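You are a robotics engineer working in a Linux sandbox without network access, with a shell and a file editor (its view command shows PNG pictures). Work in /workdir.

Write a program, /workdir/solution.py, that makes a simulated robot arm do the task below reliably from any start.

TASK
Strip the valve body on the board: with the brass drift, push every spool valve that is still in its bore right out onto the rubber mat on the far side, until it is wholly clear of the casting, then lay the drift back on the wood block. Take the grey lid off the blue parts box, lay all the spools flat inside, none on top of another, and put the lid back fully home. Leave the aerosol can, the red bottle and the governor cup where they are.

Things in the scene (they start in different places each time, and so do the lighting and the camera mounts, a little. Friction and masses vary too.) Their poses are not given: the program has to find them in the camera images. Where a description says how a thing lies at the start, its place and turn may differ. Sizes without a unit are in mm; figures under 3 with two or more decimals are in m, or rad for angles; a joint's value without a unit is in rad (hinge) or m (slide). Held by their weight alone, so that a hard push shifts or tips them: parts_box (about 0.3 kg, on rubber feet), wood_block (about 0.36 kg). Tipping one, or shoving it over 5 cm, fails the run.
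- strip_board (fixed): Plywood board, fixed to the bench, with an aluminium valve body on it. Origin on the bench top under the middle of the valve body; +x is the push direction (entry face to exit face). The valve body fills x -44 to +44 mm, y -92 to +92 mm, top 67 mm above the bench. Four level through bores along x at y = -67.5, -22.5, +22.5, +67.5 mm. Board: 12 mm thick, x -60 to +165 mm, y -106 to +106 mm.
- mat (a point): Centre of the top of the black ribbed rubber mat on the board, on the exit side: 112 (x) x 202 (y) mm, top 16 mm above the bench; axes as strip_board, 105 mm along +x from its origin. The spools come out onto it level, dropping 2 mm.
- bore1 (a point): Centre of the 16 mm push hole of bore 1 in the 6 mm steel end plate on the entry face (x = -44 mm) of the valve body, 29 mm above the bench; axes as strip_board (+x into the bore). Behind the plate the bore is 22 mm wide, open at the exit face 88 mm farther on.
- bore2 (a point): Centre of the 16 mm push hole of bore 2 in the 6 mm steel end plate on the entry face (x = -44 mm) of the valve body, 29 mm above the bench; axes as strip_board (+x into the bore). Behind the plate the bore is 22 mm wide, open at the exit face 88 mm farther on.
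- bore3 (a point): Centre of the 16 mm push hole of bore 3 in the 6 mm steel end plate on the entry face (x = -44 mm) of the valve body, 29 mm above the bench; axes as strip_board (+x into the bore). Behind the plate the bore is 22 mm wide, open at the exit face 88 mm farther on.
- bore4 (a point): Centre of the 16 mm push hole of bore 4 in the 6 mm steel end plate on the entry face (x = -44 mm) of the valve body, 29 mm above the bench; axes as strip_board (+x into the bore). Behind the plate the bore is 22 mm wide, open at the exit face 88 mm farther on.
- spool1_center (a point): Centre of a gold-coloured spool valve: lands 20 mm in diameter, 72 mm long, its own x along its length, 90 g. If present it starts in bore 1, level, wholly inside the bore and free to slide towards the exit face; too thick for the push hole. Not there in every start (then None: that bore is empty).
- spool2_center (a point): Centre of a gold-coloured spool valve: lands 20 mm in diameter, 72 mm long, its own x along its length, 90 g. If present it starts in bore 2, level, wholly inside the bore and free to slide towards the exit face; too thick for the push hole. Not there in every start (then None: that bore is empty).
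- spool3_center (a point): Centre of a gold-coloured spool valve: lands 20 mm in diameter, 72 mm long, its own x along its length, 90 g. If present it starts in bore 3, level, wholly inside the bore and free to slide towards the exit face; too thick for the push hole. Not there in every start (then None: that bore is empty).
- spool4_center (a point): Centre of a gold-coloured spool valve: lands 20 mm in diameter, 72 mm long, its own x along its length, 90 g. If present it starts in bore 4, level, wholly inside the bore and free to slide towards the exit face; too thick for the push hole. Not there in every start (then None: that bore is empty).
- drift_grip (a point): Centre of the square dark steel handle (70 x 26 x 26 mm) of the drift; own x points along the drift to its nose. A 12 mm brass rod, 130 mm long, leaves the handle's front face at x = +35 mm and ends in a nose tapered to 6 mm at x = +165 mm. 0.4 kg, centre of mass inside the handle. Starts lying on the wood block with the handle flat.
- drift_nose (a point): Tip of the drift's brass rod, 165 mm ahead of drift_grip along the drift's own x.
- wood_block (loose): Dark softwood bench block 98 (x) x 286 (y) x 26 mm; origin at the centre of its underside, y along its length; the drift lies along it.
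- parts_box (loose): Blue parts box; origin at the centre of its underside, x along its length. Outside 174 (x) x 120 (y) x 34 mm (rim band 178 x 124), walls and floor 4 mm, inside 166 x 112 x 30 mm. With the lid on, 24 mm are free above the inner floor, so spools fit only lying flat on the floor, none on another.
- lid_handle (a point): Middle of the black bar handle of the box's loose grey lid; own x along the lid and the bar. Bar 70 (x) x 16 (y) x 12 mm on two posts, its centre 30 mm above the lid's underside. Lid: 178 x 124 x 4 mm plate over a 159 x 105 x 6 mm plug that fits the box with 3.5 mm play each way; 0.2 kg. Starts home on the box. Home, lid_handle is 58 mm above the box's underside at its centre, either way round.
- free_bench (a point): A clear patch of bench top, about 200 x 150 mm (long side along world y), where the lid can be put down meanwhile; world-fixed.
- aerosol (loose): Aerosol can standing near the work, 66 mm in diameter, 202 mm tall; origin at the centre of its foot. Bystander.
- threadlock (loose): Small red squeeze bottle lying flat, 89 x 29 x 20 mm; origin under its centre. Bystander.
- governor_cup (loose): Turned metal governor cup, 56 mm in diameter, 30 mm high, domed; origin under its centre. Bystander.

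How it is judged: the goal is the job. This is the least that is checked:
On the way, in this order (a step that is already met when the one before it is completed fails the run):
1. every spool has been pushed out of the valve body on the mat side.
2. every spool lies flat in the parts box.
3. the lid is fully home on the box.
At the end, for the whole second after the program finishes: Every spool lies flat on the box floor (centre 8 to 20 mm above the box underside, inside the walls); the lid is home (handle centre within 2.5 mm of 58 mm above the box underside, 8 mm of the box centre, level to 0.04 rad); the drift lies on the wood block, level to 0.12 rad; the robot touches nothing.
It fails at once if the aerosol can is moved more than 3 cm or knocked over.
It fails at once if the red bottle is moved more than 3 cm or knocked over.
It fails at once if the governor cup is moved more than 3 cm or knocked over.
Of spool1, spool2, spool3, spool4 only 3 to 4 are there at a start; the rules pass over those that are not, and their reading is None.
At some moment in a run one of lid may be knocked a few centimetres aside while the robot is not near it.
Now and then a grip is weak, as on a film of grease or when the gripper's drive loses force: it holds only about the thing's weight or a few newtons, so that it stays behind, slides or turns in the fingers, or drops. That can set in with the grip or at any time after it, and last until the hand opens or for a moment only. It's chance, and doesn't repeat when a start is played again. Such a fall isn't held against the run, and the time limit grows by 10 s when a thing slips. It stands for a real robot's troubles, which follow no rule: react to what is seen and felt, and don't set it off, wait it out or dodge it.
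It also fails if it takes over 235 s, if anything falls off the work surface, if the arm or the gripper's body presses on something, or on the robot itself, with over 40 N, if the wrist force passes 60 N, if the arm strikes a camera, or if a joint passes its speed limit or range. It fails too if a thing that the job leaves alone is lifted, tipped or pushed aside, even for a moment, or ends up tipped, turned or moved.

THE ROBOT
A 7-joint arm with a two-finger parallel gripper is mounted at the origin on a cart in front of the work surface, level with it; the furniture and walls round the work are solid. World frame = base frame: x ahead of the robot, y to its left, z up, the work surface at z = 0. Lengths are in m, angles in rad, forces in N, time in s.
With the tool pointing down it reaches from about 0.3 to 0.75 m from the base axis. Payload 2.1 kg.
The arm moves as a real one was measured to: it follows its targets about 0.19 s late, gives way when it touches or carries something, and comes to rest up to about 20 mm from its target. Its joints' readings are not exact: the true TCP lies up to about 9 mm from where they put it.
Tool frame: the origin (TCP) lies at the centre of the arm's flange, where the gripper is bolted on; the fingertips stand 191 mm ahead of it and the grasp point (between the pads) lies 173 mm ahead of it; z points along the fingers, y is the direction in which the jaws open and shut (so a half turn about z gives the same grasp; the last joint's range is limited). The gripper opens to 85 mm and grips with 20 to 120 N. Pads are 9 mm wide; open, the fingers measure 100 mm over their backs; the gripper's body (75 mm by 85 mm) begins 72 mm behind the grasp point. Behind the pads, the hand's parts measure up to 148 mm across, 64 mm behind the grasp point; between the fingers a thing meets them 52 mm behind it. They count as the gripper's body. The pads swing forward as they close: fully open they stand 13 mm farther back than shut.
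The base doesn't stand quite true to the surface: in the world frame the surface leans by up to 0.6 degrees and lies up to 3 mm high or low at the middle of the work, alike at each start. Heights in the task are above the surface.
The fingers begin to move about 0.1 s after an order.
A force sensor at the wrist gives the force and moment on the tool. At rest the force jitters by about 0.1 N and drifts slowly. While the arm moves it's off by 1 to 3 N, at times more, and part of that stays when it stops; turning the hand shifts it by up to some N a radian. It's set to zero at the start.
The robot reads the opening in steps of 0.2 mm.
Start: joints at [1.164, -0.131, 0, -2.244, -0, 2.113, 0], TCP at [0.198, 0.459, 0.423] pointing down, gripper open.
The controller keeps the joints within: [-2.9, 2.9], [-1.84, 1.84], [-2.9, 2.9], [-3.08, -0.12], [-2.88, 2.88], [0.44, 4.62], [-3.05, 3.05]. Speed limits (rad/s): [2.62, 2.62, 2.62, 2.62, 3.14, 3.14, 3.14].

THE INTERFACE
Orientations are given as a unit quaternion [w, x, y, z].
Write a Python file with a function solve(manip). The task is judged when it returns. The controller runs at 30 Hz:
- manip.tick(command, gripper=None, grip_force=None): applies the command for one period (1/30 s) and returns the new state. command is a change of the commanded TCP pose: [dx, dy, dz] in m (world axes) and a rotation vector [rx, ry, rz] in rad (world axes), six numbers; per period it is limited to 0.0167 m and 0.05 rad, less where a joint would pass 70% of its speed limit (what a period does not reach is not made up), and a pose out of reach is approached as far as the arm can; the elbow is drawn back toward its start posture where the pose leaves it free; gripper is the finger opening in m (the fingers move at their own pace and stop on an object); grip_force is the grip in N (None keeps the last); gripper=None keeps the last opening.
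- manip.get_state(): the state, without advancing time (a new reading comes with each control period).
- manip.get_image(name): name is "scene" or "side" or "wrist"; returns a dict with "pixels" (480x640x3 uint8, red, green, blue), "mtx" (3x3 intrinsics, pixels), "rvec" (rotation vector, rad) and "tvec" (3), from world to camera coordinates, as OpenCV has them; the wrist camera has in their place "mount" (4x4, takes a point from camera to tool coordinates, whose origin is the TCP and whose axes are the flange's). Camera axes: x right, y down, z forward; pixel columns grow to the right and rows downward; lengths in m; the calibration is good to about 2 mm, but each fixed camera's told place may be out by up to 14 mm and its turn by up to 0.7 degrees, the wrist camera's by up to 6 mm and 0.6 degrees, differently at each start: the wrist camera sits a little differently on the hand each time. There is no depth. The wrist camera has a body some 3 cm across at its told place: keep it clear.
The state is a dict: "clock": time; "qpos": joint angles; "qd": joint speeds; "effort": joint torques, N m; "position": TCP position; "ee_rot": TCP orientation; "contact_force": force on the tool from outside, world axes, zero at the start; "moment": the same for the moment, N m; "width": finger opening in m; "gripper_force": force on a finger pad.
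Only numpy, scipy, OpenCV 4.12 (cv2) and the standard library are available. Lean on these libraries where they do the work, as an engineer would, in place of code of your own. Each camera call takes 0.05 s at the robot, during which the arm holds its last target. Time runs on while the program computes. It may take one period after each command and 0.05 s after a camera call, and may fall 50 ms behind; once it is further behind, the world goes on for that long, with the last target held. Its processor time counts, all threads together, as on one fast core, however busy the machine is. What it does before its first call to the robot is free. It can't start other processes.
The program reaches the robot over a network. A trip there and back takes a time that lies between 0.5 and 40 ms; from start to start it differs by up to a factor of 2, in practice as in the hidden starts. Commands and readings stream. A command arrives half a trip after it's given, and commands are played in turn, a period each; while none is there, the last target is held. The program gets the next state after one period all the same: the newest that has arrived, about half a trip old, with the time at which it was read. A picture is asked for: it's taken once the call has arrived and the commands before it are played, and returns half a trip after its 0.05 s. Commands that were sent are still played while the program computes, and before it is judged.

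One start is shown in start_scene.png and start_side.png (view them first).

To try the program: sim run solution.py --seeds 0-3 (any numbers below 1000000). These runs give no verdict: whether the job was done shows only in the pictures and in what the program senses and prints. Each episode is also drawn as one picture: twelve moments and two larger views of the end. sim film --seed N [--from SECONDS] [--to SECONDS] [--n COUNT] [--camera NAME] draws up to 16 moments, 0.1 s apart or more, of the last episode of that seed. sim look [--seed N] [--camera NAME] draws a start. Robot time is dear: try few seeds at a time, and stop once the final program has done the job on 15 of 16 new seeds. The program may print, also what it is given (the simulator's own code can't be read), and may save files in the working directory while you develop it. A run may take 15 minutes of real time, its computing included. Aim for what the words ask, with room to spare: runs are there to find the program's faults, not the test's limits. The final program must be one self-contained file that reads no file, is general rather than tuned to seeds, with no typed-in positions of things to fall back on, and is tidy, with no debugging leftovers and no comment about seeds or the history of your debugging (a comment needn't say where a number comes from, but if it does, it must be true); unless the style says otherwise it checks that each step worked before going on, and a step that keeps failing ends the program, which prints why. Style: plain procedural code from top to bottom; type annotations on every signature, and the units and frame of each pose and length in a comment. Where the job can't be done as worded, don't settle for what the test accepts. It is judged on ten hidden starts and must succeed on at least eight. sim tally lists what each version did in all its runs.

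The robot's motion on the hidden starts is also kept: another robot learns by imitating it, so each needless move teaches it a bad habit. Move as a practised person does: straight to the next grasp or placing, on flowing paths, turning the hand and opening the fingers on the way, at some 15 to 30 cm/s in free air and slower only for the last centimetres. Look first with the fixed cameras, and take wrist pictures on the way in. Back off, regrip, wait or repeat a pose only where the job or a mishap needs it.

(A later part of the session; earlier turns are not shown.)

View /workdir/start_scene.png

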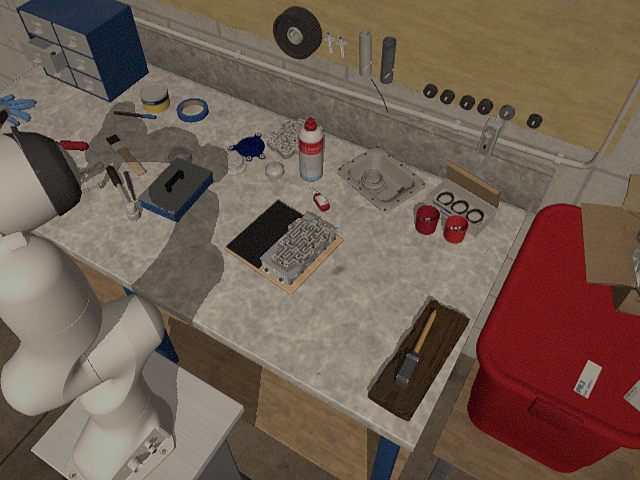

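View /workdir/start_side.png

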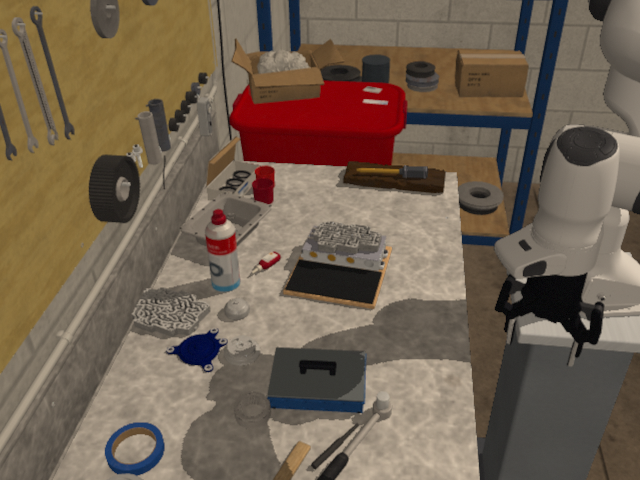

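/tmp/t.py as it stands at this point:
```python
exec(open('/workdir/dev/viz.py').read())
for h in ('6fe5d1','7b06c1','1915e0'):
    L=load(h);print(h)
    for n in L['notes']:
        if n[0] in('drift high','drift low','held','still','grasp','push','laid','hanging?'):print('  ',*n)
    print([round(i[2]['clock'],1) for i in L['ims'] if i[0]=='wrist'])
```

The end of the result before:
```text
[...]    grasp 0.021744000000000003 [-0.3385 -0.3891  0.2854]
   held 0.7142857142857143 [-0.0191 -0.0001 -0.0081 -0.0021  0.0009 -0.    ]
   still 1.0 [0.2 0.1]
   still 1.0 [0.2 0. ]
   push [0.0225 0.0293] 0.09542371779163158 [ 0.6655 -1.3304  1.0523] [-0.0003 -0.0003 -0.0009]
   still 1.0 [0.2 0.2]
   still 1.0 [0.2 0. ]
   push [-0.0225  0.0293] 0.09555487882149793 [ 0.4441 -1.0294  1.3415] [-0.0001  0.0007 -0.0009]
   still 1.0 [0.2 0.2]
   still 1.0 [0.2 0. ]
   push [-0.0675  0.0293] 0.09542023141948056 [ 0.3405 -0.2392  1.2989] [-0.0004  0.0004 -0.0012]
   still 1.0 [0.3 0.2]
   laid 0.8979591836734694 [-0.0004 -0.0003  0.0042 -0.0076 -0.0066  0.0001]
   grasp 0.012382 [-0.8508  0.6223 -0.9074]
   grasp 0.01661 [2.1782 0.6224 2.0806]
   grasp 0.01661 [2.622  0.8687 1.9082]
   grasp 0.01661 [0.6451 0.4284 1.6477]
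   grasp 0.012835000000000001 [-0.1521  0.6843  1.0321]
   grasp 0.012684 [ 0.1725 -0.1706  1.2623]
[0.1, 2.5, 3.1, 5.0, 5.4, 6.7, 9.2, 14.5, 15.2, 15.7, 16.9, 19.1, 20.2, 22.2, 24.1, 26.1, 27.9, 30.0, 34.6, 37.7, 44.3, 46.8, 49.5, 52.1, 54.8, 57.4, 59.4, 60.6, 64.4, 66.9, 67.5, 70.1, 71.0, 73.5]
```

```bash
cd /workdir; export OPENBLAS_NUM_THREADS=1; cat > /tmp/t.py <<'E'
exec(open('/workdir/dev/viz.py').read())
ims=[]
for h,ts in (('6fe5d1',(6.7,9.3)),('7b06c1',(6.9,8.9)),('1915e0',(16.9,19.1))):
    L=load(h);V,_=rawviews(L)
    for t in ts:
        v=min(V,key=lambda v:abs(v.t-t))
        g=v.hand@make_pose(-.018,0,-.008)
        p,s=measure_drift([v],g,.002,.001)
        print(h,t,s,pose_numbers(invert(v.hand)@p))
        for o in (rod_outline,ring_outline):
            m=find_edges(v,p,o,3,.005);print('  ',m[3],np.round(edge_gaps(v,p,m),1))
        im=dots(draw(v,[],3),v,p,drift_outline,3)
        ims.append(im[:,700:1200])
sheet(ims,6)
E
python3 /tmp/t.py
```

View /workdir/pics/m.png

```text
6fe5d1 6.7 0.7291666666666666 [-0.0168  0.0001 -0.0073 -0.004   0.     -0.    ]
   48 [ 0.   0.   0.1  0.2  0.  -0.   0.1  0.4  0.  -0.1 -0.   0.1  0.  -0.1 -0.1  0.   0.4  0.6  0.6  0.3 -0.   0.   0.  -0.1 -0.   0.   0.2 -0.   0.1 -0.  -0.  -0.1  0.3
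 -0.1  0.3 -0.1  0.3 -0.1  0.3 -0.1  0.3 -0.1  0.3 -0.1  0.3 -0.1  0.3 -0.1]
   48 [-2.  -2.2  1.9 -1.8 -1.8 -1.9 -0.  -0.  -0.   0.  -0.   0.   0.2  0.2  0.1 -0.1 -0.   0.  -2.  -2.2  1.9 -1.8 -1.8 -1.9 -0.  -0.  -0.   0.  -0.   0.   0.2  0.2  0.1
 -0.1 -0.   0. ]
6fe5d1 9.3 0.673469387755102 [-0.0177  0.0005 -0.0093 -0.0055  0.     -0.    ]
   50 [-0.2 -0.   0.  -0.1 -0.  -0.1 -0.2 -0.1 -0.6 -0.8 -0.1  0.4 -0.  -0.4  0.  -0.  -0.  -0.1 -0.2 -0.2 -0.2 -0.2 -0.7 -0.8 -0.8  0.1  0.2 -0.4 -0.1  0.1  0.1 -0.1  0.1
 -0.1  0.1 -0.1  0.1 -0.1  0.1 -0.1  0.1 -0.1  0.1 -0.1  0.1 -0.1]
   48 [ 3.3 -3.5  3.1  3.3  3.3 -0.2 -0.2 -0.3  0.1  0.1  0.4  0.2  0.1 -0.  -0.1 -0.1 -0.   3.3 -3.5  3.1  3.3  3.3 -0.2 -0.2 -0.3  0.1  0.1  0.4  0.2  0.1 -0.  -0.1 -0.1
 -0. ]
7b06c1 6.9 0.6666666666666666 [-0.0188  0.0004 -0.0082 -0.0057 -0.      0.    ]
   50 [ 0.   0.1 -0.   0.2  0.4  0.5  0.3  0.2  0.1  0.   0.2  0.   0.1  0.3  0.5  0.3  0.3  1.2  1.2  1.1  1.   1.1  1.   1.   0.9  0.8  0.8  0.8  0.  -0.1  0.2  0.1  0.2
  0.3  0.2  0.3  0.2  0.3  0.2  0.3  0.2  0.3  0.2  0.3  0.2  0.3  0.2  0.3  0.2]
   48 [ 1.2  1.2  1.2 -1.4 -1.4 -1.3  1.2  1.1  1.1 -1.4 -1.3 -1.2  0.3  0.2  0.2 -0.2 -0.1 -0.1  0.1  0.1  0.  -0.1 -0.2 -0.1  1.2  1.2  1.2 -1.4 -1.4 -1.3  1.2  1.1  1.1
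 -1.4 -1.3 -1.2  0.3  0.2  0.2 -0.2 -0.1 -0.1  0.1  0.1  0.  -0.1 -0.2 -0.1]
7b06c1 8.9 0.8367346938775511 [-0.0194  0.0001 -0.0095 -0.0027 -0.0001 -0.    ]
   50 [ 0.1  0.3  0.1  0.1  0.   0.2  0.2  0.3  0.2 -0.7 -0.3 -0.4 -0.   0.1 -0.   0.2  0.2  0.2  0.3  0.2  0.1  0.1  0.  -0.1 -0.6 -0.8 -0.2  0.1 -0.3 -0.1 -0.  -0.1 -0.
 -0.1 -0.  -0.1 -0.  -0.1 -0.  -0.1 -0.  -0.1 -0.  -0.1 -0. ]
   48 [-0.4 -0.3 -0.4 -0.1 -0.1 -0.  -0.1 -0.3 -0.3 -0.2 -0.1 -0.  -0.  -0.  -0.   0.1 -0.  -0.  -0.2 -0.1 -0.1  0.1  0.1 -0.  -0.4 -0.3 -0.4 -0.1 -0.1 -0.  -0.1 -0.3 -0.3
 -0.2 -0.1 -0.  -0.  -0.  -0.   0.1 -0.  -0.  -0.2 -0.1 -0.1  0.1  0.1 -0. ]
1915e0 16.9 0.5918367346938775 [-0.019  -0.     -0.0079 -0.0028 -0.0001  0.    ]
   50 [ 0.8  0.2  0.1  0.4  0.2  0.3  0.8  0.2 -0.   0.1 -0.   0.2  0.1  0.1  0.8  0.3  0.3  0.3  0.3  0.4  0.1 -0.  -0.  -0.1 -0.   0.1  0.1 -0.   0.4  0.5 -0.   0.   0.
  0.1  0.   0.1  0.   0.1  0.   0.1  0.   0.1  0.   0.1  0.   0.1  0.   0.1]
   48 [ 0.2  0.1  0.  -0.3 -0.3 -0.3  0.1  0.1  0.1 -0.4 -0.4 -0.3  0.1  0.1  0.1 -0.1 -0.2 -0.1  0.1  0.2  0.2 -0.1 -0.1 -0.1  0.2  0.1  0.  -0.3 -0.3 -0.3  0.1  0.1  0.1
 -0.4 -0.4 -0.3  0.1  0.1  0.1 -0.1 -0.2 -0.1  0.1  0.2  0.2 -0.1 -0.1 -0.1]
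1915e0 19.1 0.9591836734693877 [-0.0191  0.0002 -0.0081 -0.0035 -0.     -0.    ]
   50 [-0.2 -0.1 -0.2 -0.1 -0.1  0.  -0.   0.   0.  -0.   0.1  0.1  0.1  0.2  0.4 -0.  -0.  -0.4 -0.1 -0.2 -0.2  0.1 -0.2  0.1  0.1  0.1  0.2  0.3 -0.   0.  -0.   0.  -0.
  0.  -0.   0.  -0.   0.  -0.   0.  -0.   0.  -0.   0.  -0. ]
   48 [-0.3  0.2 -0.1 -0.2 -0.2 -0.3 -0.  -0.  -0.  -0.1 -0.2 -0.1  0.   0.1  0.1  0.   0.   0.  -0.1 -0.1  0.1  0.1  0.   0.1 -0.3  0.2 -0.1 -0.2 -0.2 -0.3 -0.  -0.  -0.
 -0.1 -0.2 -0.1  0.   0.1  0.1  0.   0.   0.  -0.1 -0.1  0.1  0.1  0.   0.1]
```

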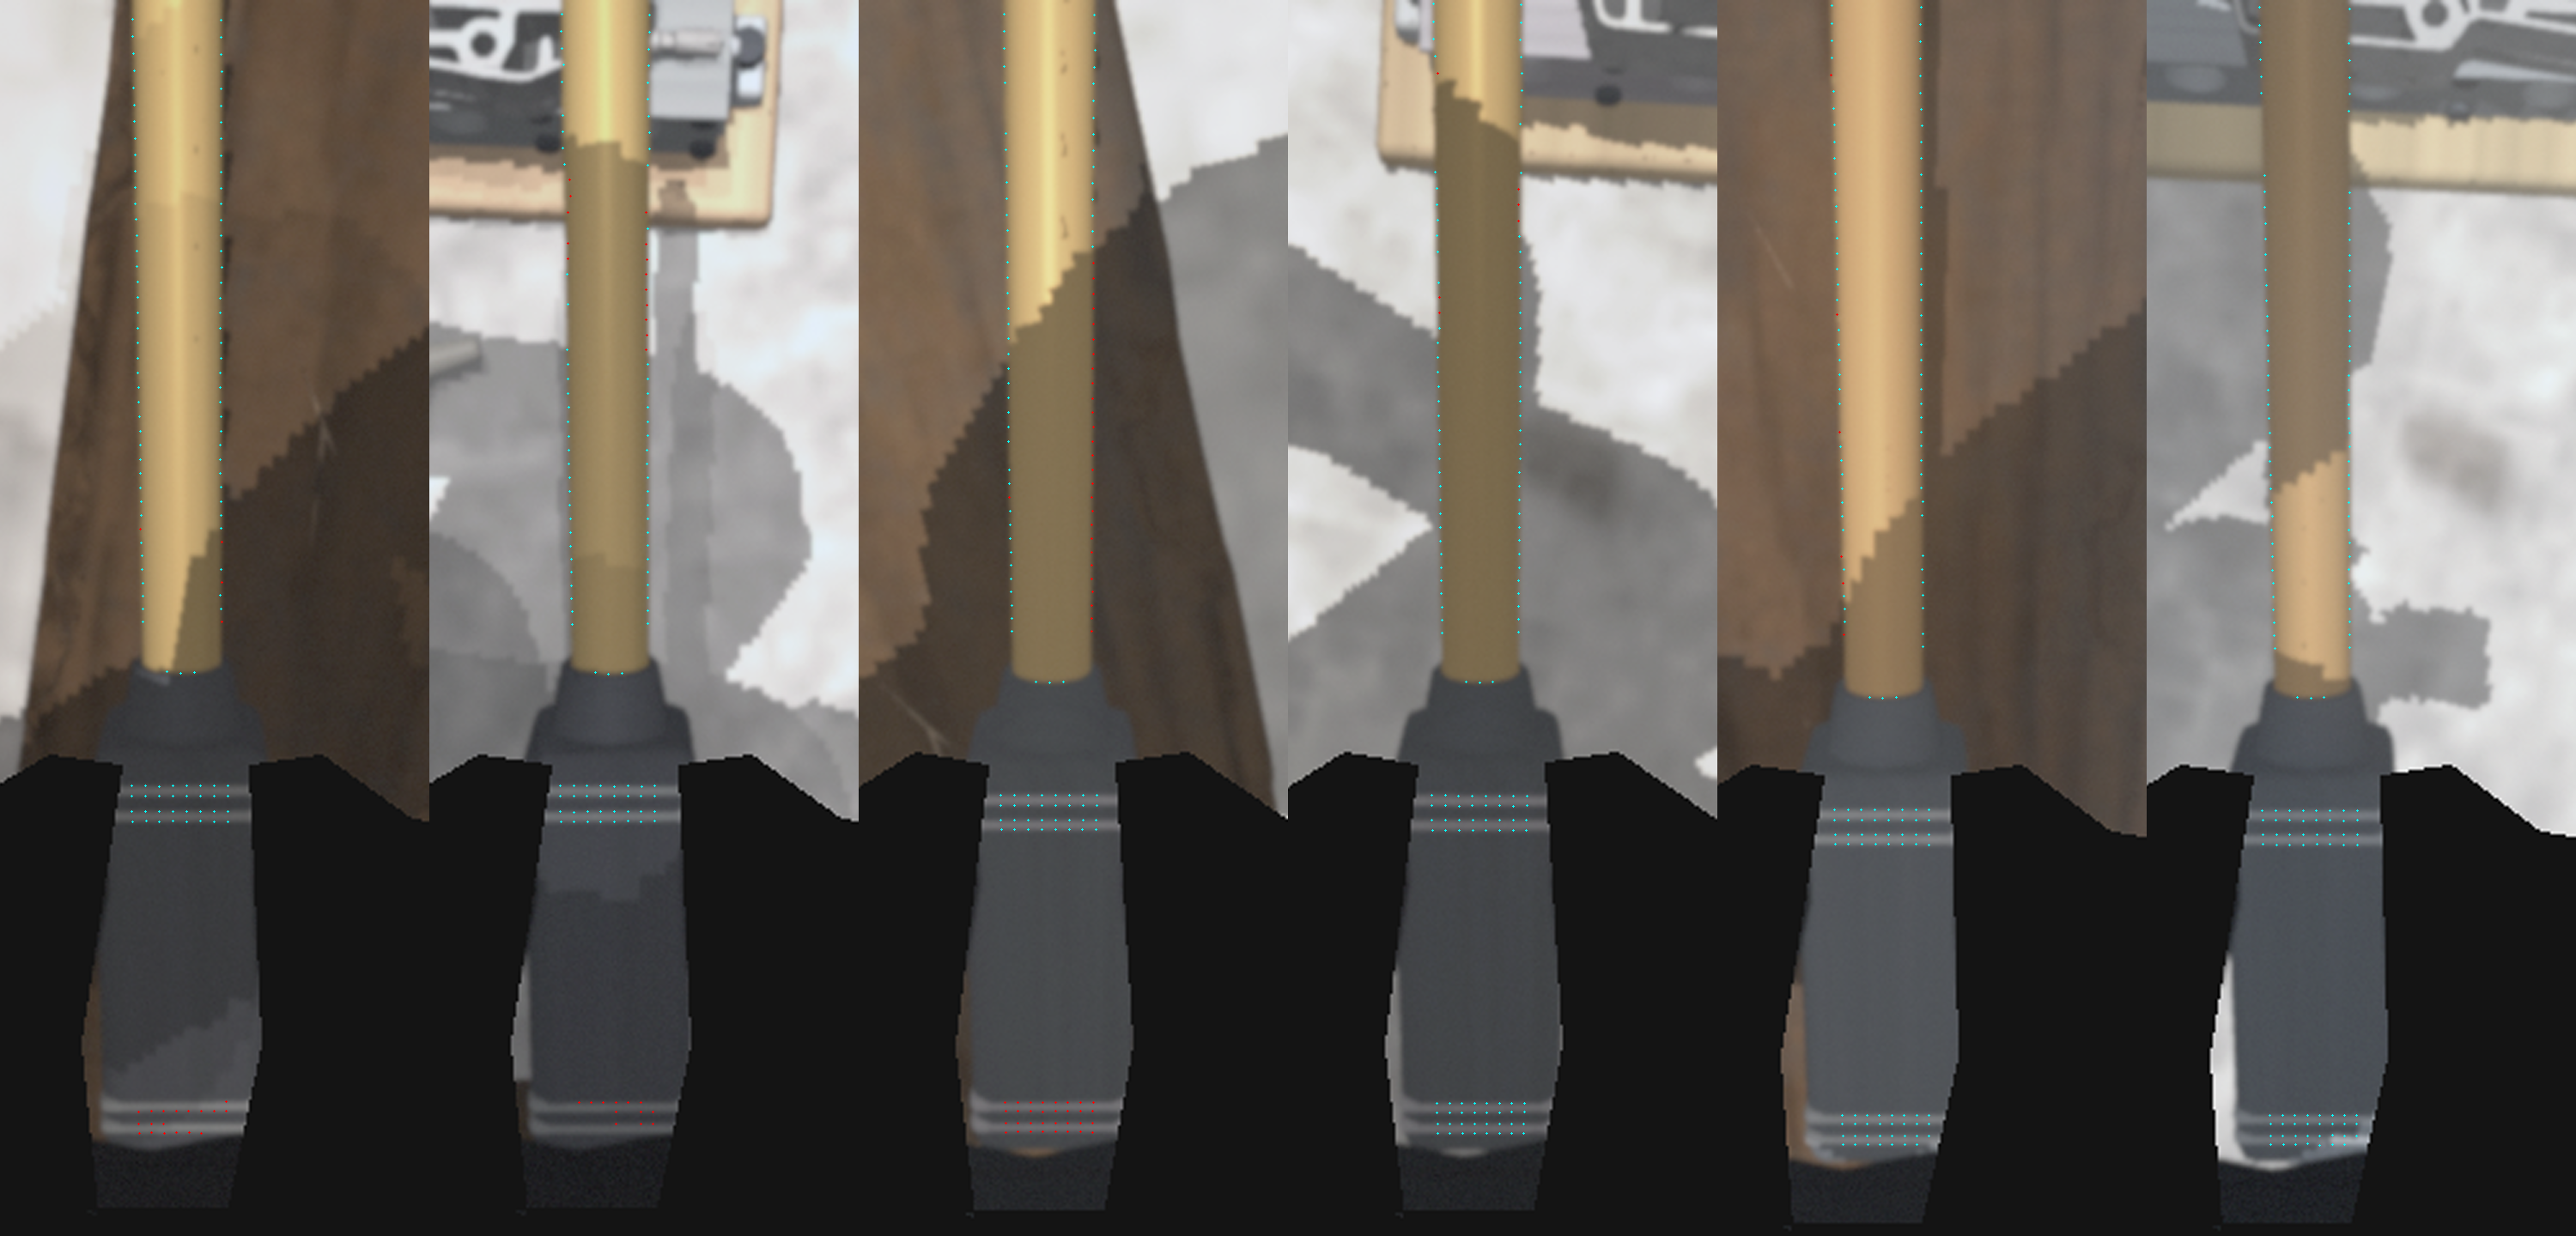

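```bash
cd /workdir; export OPENBLAS_NUM_THREADS=1; cat > /tmp/t.py <<'E'
exec(open('/workdir/dev/viz.py').read())
def md(views, guess, shift, tilt,r):
    doubt = [shift, shift, shift, 1e-4, tilt, 0.04]
    pose, _ = fit(views, guess, rod_outline, doubt, (9, 4), 0.005)
    return fit(views, pose, drift_outline, doubt, r, 0.005)
for h,ts in (('6fe5d1',(6.7,9.3,15.8,24.7,30.4,56.9)),('7b06c1',(6.9,8.9)),('1915e0',(16.9,19.1))):
    L=load(h);V,_=rawviews(L)
    for t in ts:
        v=min(V,key=lambda v:abs(v.t-t))
        g=v.hand@make_pose(-.018,0,-.008)
        for r in((2,),(4,2),(5,3,2)):
            t0=time.time();p,s=md([v],g,.002,.001,r)
            print(h,t,r,round(s,2),pose_numbers(invert(v.hand)@p),round(time.time()-t0,3))
E
python3 /tmp/t.py
```

```text
6fe5d1 6.7 (2,) 0.73 [-0.0168  0.0001 -0.0073 -0.004   0.     -0.    ] 0.044
6fe5d1 6.7 (4, 2) 0.88 [-0.016  -0.     -0.0054 -0.0033  0.0002  0.    ] 0.068
6fe5d1 6.7 (5, 3, 2) 0.98 [-0.016  -0.     -0.0055 -0.0036  0.0002  0.    ] 0.082
6fe5d1 9.3 (2,) 0.67 [-0.0177  0.0005 -0.0093 -0.0055  0.     -0.    ] 0.043
6fe5d1 9.3 (4, 2) 0.71 [-0.0175  0.0004 -0.0088 -0.0045  0.0001 -0.    ] 0.06
6fe5d1 9.3 (5, 3, 2) 0.83 [-0.0165  0.0002 -0.006  -0.0045  0.0003  0.    ] 0.075
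6fe5d1 15.8 (2,) 0.74 [-0.0161  0.0003 -0.0055 -0.0054  0.0001  0.    ] 0.046
6fe5d1 15.8 (4, 2) 0.86 [-0.0161 -0.0001 -0.0054 -0.0026  0.0001  0.    ] 0.058
6fe5d1 15.8 (5, 3, 2) 0.79 [-0.0161 -0.     -0.0054 -0.0029  0.      0.    ] 0.063
6fe5d1 24.7 (2,) 0.67 [-0.0165 -0.0002 -0.0068 -0.0009 -0.      0.    ] 0.033
6fe5d1 24.7 (4, 2) 0.69 [-0.0153 -0.0001 -0.0042 -0.0024  0.0001  0.    ] 0.044
6fe5d1 24.7 (5, 3, 2) 0.95 [-0.0154 -0.0001 -0.0043 -0.0022  0.0002  0.    ] 0.055
6fe5d1 30.4 (2,) 0.66 [-0.0147 -0.0002 -0.0054  0.0042  0.      0.    ] 0.037
6fe5d1 30.4 (4, 2) 0.8 [-0.0146 -0.0002 -0.0052  0.0038  0.      0.    ] 0.056
6fe5d1 30.4 (5, 3, 2) 0.97 [-0.014  -0.0002 -0.0045  0.0036  0.0001  0.    ] 0.057
6fe5d1 56.9 (2,) 0.6 [-0.0173 -0.     -0.008  -0.0057 -0.      0.    ] 0.04
6fe5d1 56.9 (4, 2) 0.75 [-0.0152  0.0002 -0.0036 -0.0096  0.0002 -0.    ] 0.064
6fe5d1 56.9 (5, 3, 2) 0.77 [-0.0151  0.0002 -0.0035 -0.0095  0.0002  0.    ] 0.058
7b06c1 6.9 (2,) 0.67 [-0.0188  0.0004 -0.0082 -0.0057 -0.      0.    ] 0.034
7b06c1 6.9 (4, 2) 0.89 [-0.0193  0.0002 -0.0095 -0.0039 -0.0002  0.    ] 0.046
7b06c1 6.9 (5, 3, 2) 0.88 [-0.0194 -0.0005 -0.0096  0.0022 -0.0002 -0.    ] 0.062
7b06c1 8.9 (2,) 0.84 [-0.0194  0.0001 -0.0095 -0.0027 -0.0001 -0.    ] 0.036
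7b06c1 8.9 (4, 2) 0.94 [-0.0193  0.0001 -0.0093 -0.0026 -0.     -0.    ] 0.044
7b06c1 8.9 (5, 3, 2) 0.94 [-0.0193  0.0001 -0.0093 -0.0025 -0.     -0.    ] 0.057
1915e0 16.9 (2,) 0.59 [-0.019  -0.     -0.0079 -0.0028 -0.0001  0.    ] 0.045
1915e0 16.9 (4, 2) 0.98 [-0.0191 -0.     -0.0081 -0.0025 -0.0001  0.    ] 0.061
1915e0 16.9 (5, 3, 2) 0.96 [-0.0191 -0.     -0.0081 -0.0027 -0.0001  0.    ] 0.078
1915e0 19.1 (2,) 0.96 [-0.0191  0.0002 -0.0081 -0.0035 -0.     -0.    ] 0.054
1915e0 19.1 (4, 2) 0.95 [-0.0192  0.0002 -0.0082 -0.0031 -0.     -0.    ] 0.056
1915e0 19.1 (5, 3, 2) 0.95 [-0.0192  0.0002 -0.0082 -0.0031 -0.     -0.    ] 0.062
```

```bash
cd /workdir; export OPENBLAS_NUM_THREADS=1; cat > /tmp/t.py <<'E'
exec(open('/workdir/dev/viz.py').read())
ims=[]
for h,ts in (('7b06c1',(28.3,58.8,61.1,62.5,63.9)),('1915e0',(34.6,60.6,64.4,66.9,67.5,70.1,71,73.5))):
    L=load(h);V=wviews(L)
    for n in L['notes']:
        if n[0] in('lid','park','home'):print(*n)
    for t in ts:
        v=min(V,key=lambda v:abs(v.t-t))
        c=v.hand[:3,3].copy();c[2]=.03 if t>40 and h=='7b06c1' else .058
        f,s=search(v,LID_PATCHES,c,.16,around(0,1.5,.1),.004)
        f2,s2=search(v,LID_PATCHES[:5],f[:3,3],.012,around(yaw_of(f),.12,.03),.0015)
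        p,sh=measure_lid(v,f2)
        print(h,t,v.hand[:3,3],round(s,2),round(s2,2),round(sh,2),pose_numbers(p))
        ims.append(draw(v,[(p,lid_outline)],1))
sheet(ims,4)
E
python3 /tmp/t.py
```

View /workdir/pics/m.png

```text
lid 1.11 0.96 [ 0.5072  0.2525  0.062   0.2344 -0.0161  0.0091]
park 0.2125686601868909 [0.32   0.3    0.     1.5708 0.     0.    ]
lid 0.96 0.04 [ 0.3121  0.247   0.0279 -1.851  -0.0022 -0.0026]
lid 1.04 0.05 [ 0.2834  0.2739  0.0322 -0.8675  0.0154 -0.0322]
lid 1.02 0.07 [ 0.2832  0.2716  0.0506 -0.8467  0.0071  0.0038]
lid 1.0 0.08 [ 0.2772  0.2899  0.0663 -0.7747  0.0087 -0.016 ]
lid 1.04 0.05 [ 0.2834  0.2739  0.0322 -0.8675  0.0154 -0.0322]
lid 1.02 0.07 [ 0.2832  0.2716  0.0506 -0.8467  0.0071  0.0038]
lid 1.0 0.08 [ 0.2772  0.2899  0.0663 -0.7747  0.0087 -0.016 ]
7b06c1 28.3 [ 0.4719 -0.43    0.0591] 0.48 0.61 0.37 [ 0.5308 -0.431   0.0589  1.6333 -0.0076  0.0001]
7b06c1 58.8 [0.4734 0.1964 0.1043] 0.47 0.53 0.0 [0.4974 0.0964 0.03   1.53   0.     0.    ]
7b06c1 61.1 [0.4925 0.2255 0.1035] 0.45 0.47 0.0 [ 0.5085  0.122   0.03   -0.79    0.      0.    ]
7b06c1 62.5 [0.3302 0.2951 0.1378] 0.75 0.77 0.27 [ 0.3165  0.1365  0.0263 -0.1267 -0.004   0.0049]
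7b06c1 63.9 [0.3189 0.3004 0.2621] 0.39 0.44 0.86 [ 0.2779  0.2908  0.0312  1.5724  0.0066 -0.0068]
lid 1.34 0.73 [ 0.4166  0.2422  0.0682  0.1642 -0.0056  0.0388]
park 0.20148460600325557 [0.6    0.27   0.     1.5708 0.     0.    ]
lid 1.21 0.93 [ 0.6015  0.2666  0.0354 -1.5631  0.0018  0.0063]
lid 1.38 0.8 [ 0.4191  0.2467  0.0633  0.1609 -0.0307 -0.0001]
home [ -2.5456  -0.1402   3.2352 -25.4237  -4.5822]
lid 1.34 0.84 [ 0.4215  0.247   0.0627  0.1623 -0.0062  0.0014]
lid 1.37 0.89 [ 0.4214  0.2465  0.0619  0.1634 -0.0108  0.006 ]
home [-0.2317 -0.6923  1.8798 -5.4834  1.492 ]
1915e0 34.6 [ 0.4602 -0.4293  0.0547] 0.45 0.63 0.4 [ 0.5214 -0.4357  0.0535  1.5993  0.0049  0.0009]
1915e0 60.6 [0.5892 0.266  0.1379] 0.72 0.73 0.23 [ 0.587   0.1239  0.0481  0.0185 -0.0225  0.018 ]
1915e0 64.4 [0.4316 0.2461 0.1069] 0.61 0.64 0.21 [ 0.4696  0.2457  0.0571  0.0529  0.0204 -0.001 ]
1915e0 66.9 [0.4204 0.2472 0.1457] 0.82 0.84 0.29 [ 0.5699  0.2557  0.0571 -1.5559  0.0305 -0.0013]
1915e0 67.5 [0.421  0.247  0.1591] 0.77 0.8 0.24 [ 0.5755  0.254   0.0607 -1.4309 -0.0241  0.0118]
1915e0 70.1 [0.5338 0.2654 0.1489] 0.63 0.64 0.14 [ 0.6035  0.2704  0.0564  0.0387 -0.0033  0.0102]
1915e0 71 [0.4356 0.2508 0.1126] 0.61 0.64 0.15 [0.4742 0.2531 0.059  0.1347 0.0134 0.0012]
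1915e0 73.5 [0.4209 0.2471 0.146 ] 0.81 0.84 0.1 [ 0.5656  0.2594  0.0568 -1.391  -0.0097  0.0003]
```

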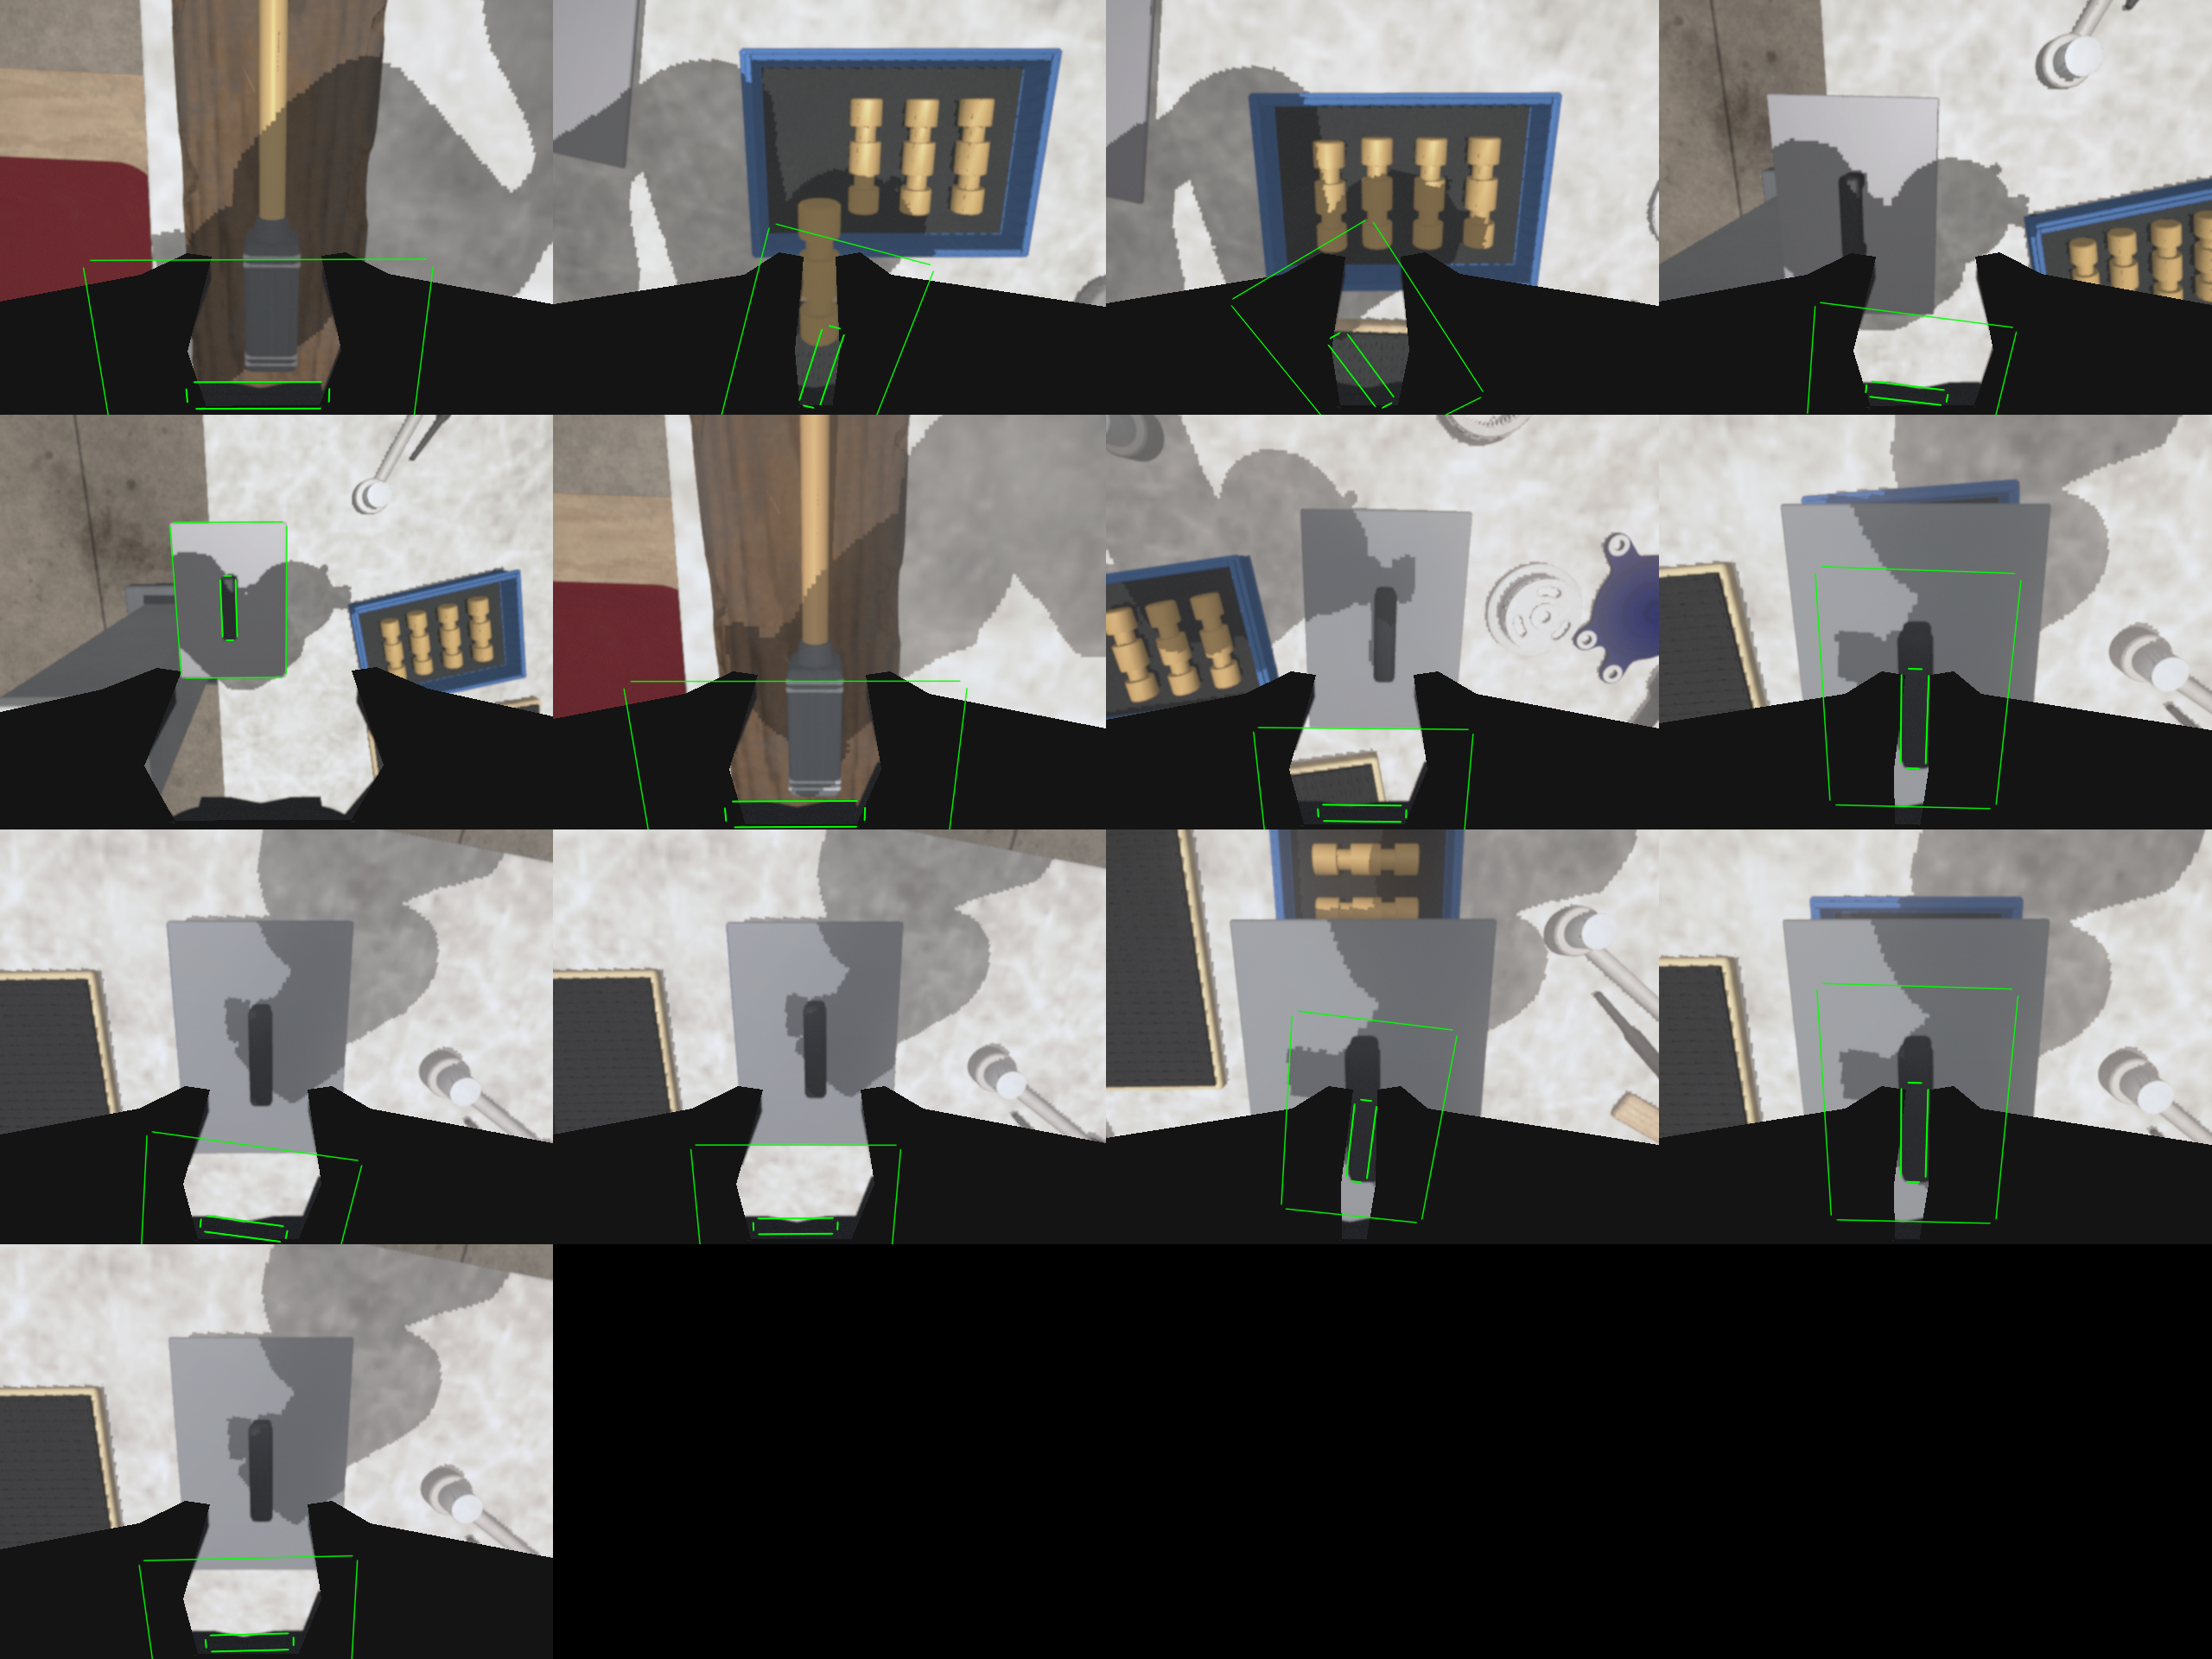

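```bash
cd /workdir; export OPENBLAS_NUM_THREADS=1; cat > /tmp/t2.py <<'E'
exec(open('/workdir/dev/viz.py').read())
ims=[]
for s in starts()[:4]:
    im=s['wrist'];m=calibrate_mount(im);v=make_view(im,m);print(pose_numbers(m))
    I=draw(v,[],2,.5)
    for x in (-.01,-.005,0,.005,.01,.015):
        p=project(v,np.array([(x,-.03,.105),(x,.03,.105)]))*2
        cv2.line(I,tuple(p[0].astype(int)),tuple(p[1].astype(int)),(0,255,0) if x else (0,0,255))
    ims.append(I[700:,300:1000])
sheet(ims,2)
E
python3 /tmp/t2.py
```

View /workdir/pics/m.png

```text
[-0.0822 -0.0014  0.0222 -1.5696  0.0059 -0.2825]
[-0.0814 -0.0077  0.0214 -1.5698  0.0025 -0.2822]
[-0.0786 -0.0033  0.0229 -1.5707  0.0036 -0.2818]
[-0.0835 -0.0033  0.0197 -1.5734 -0.0023 -0.2831]
```

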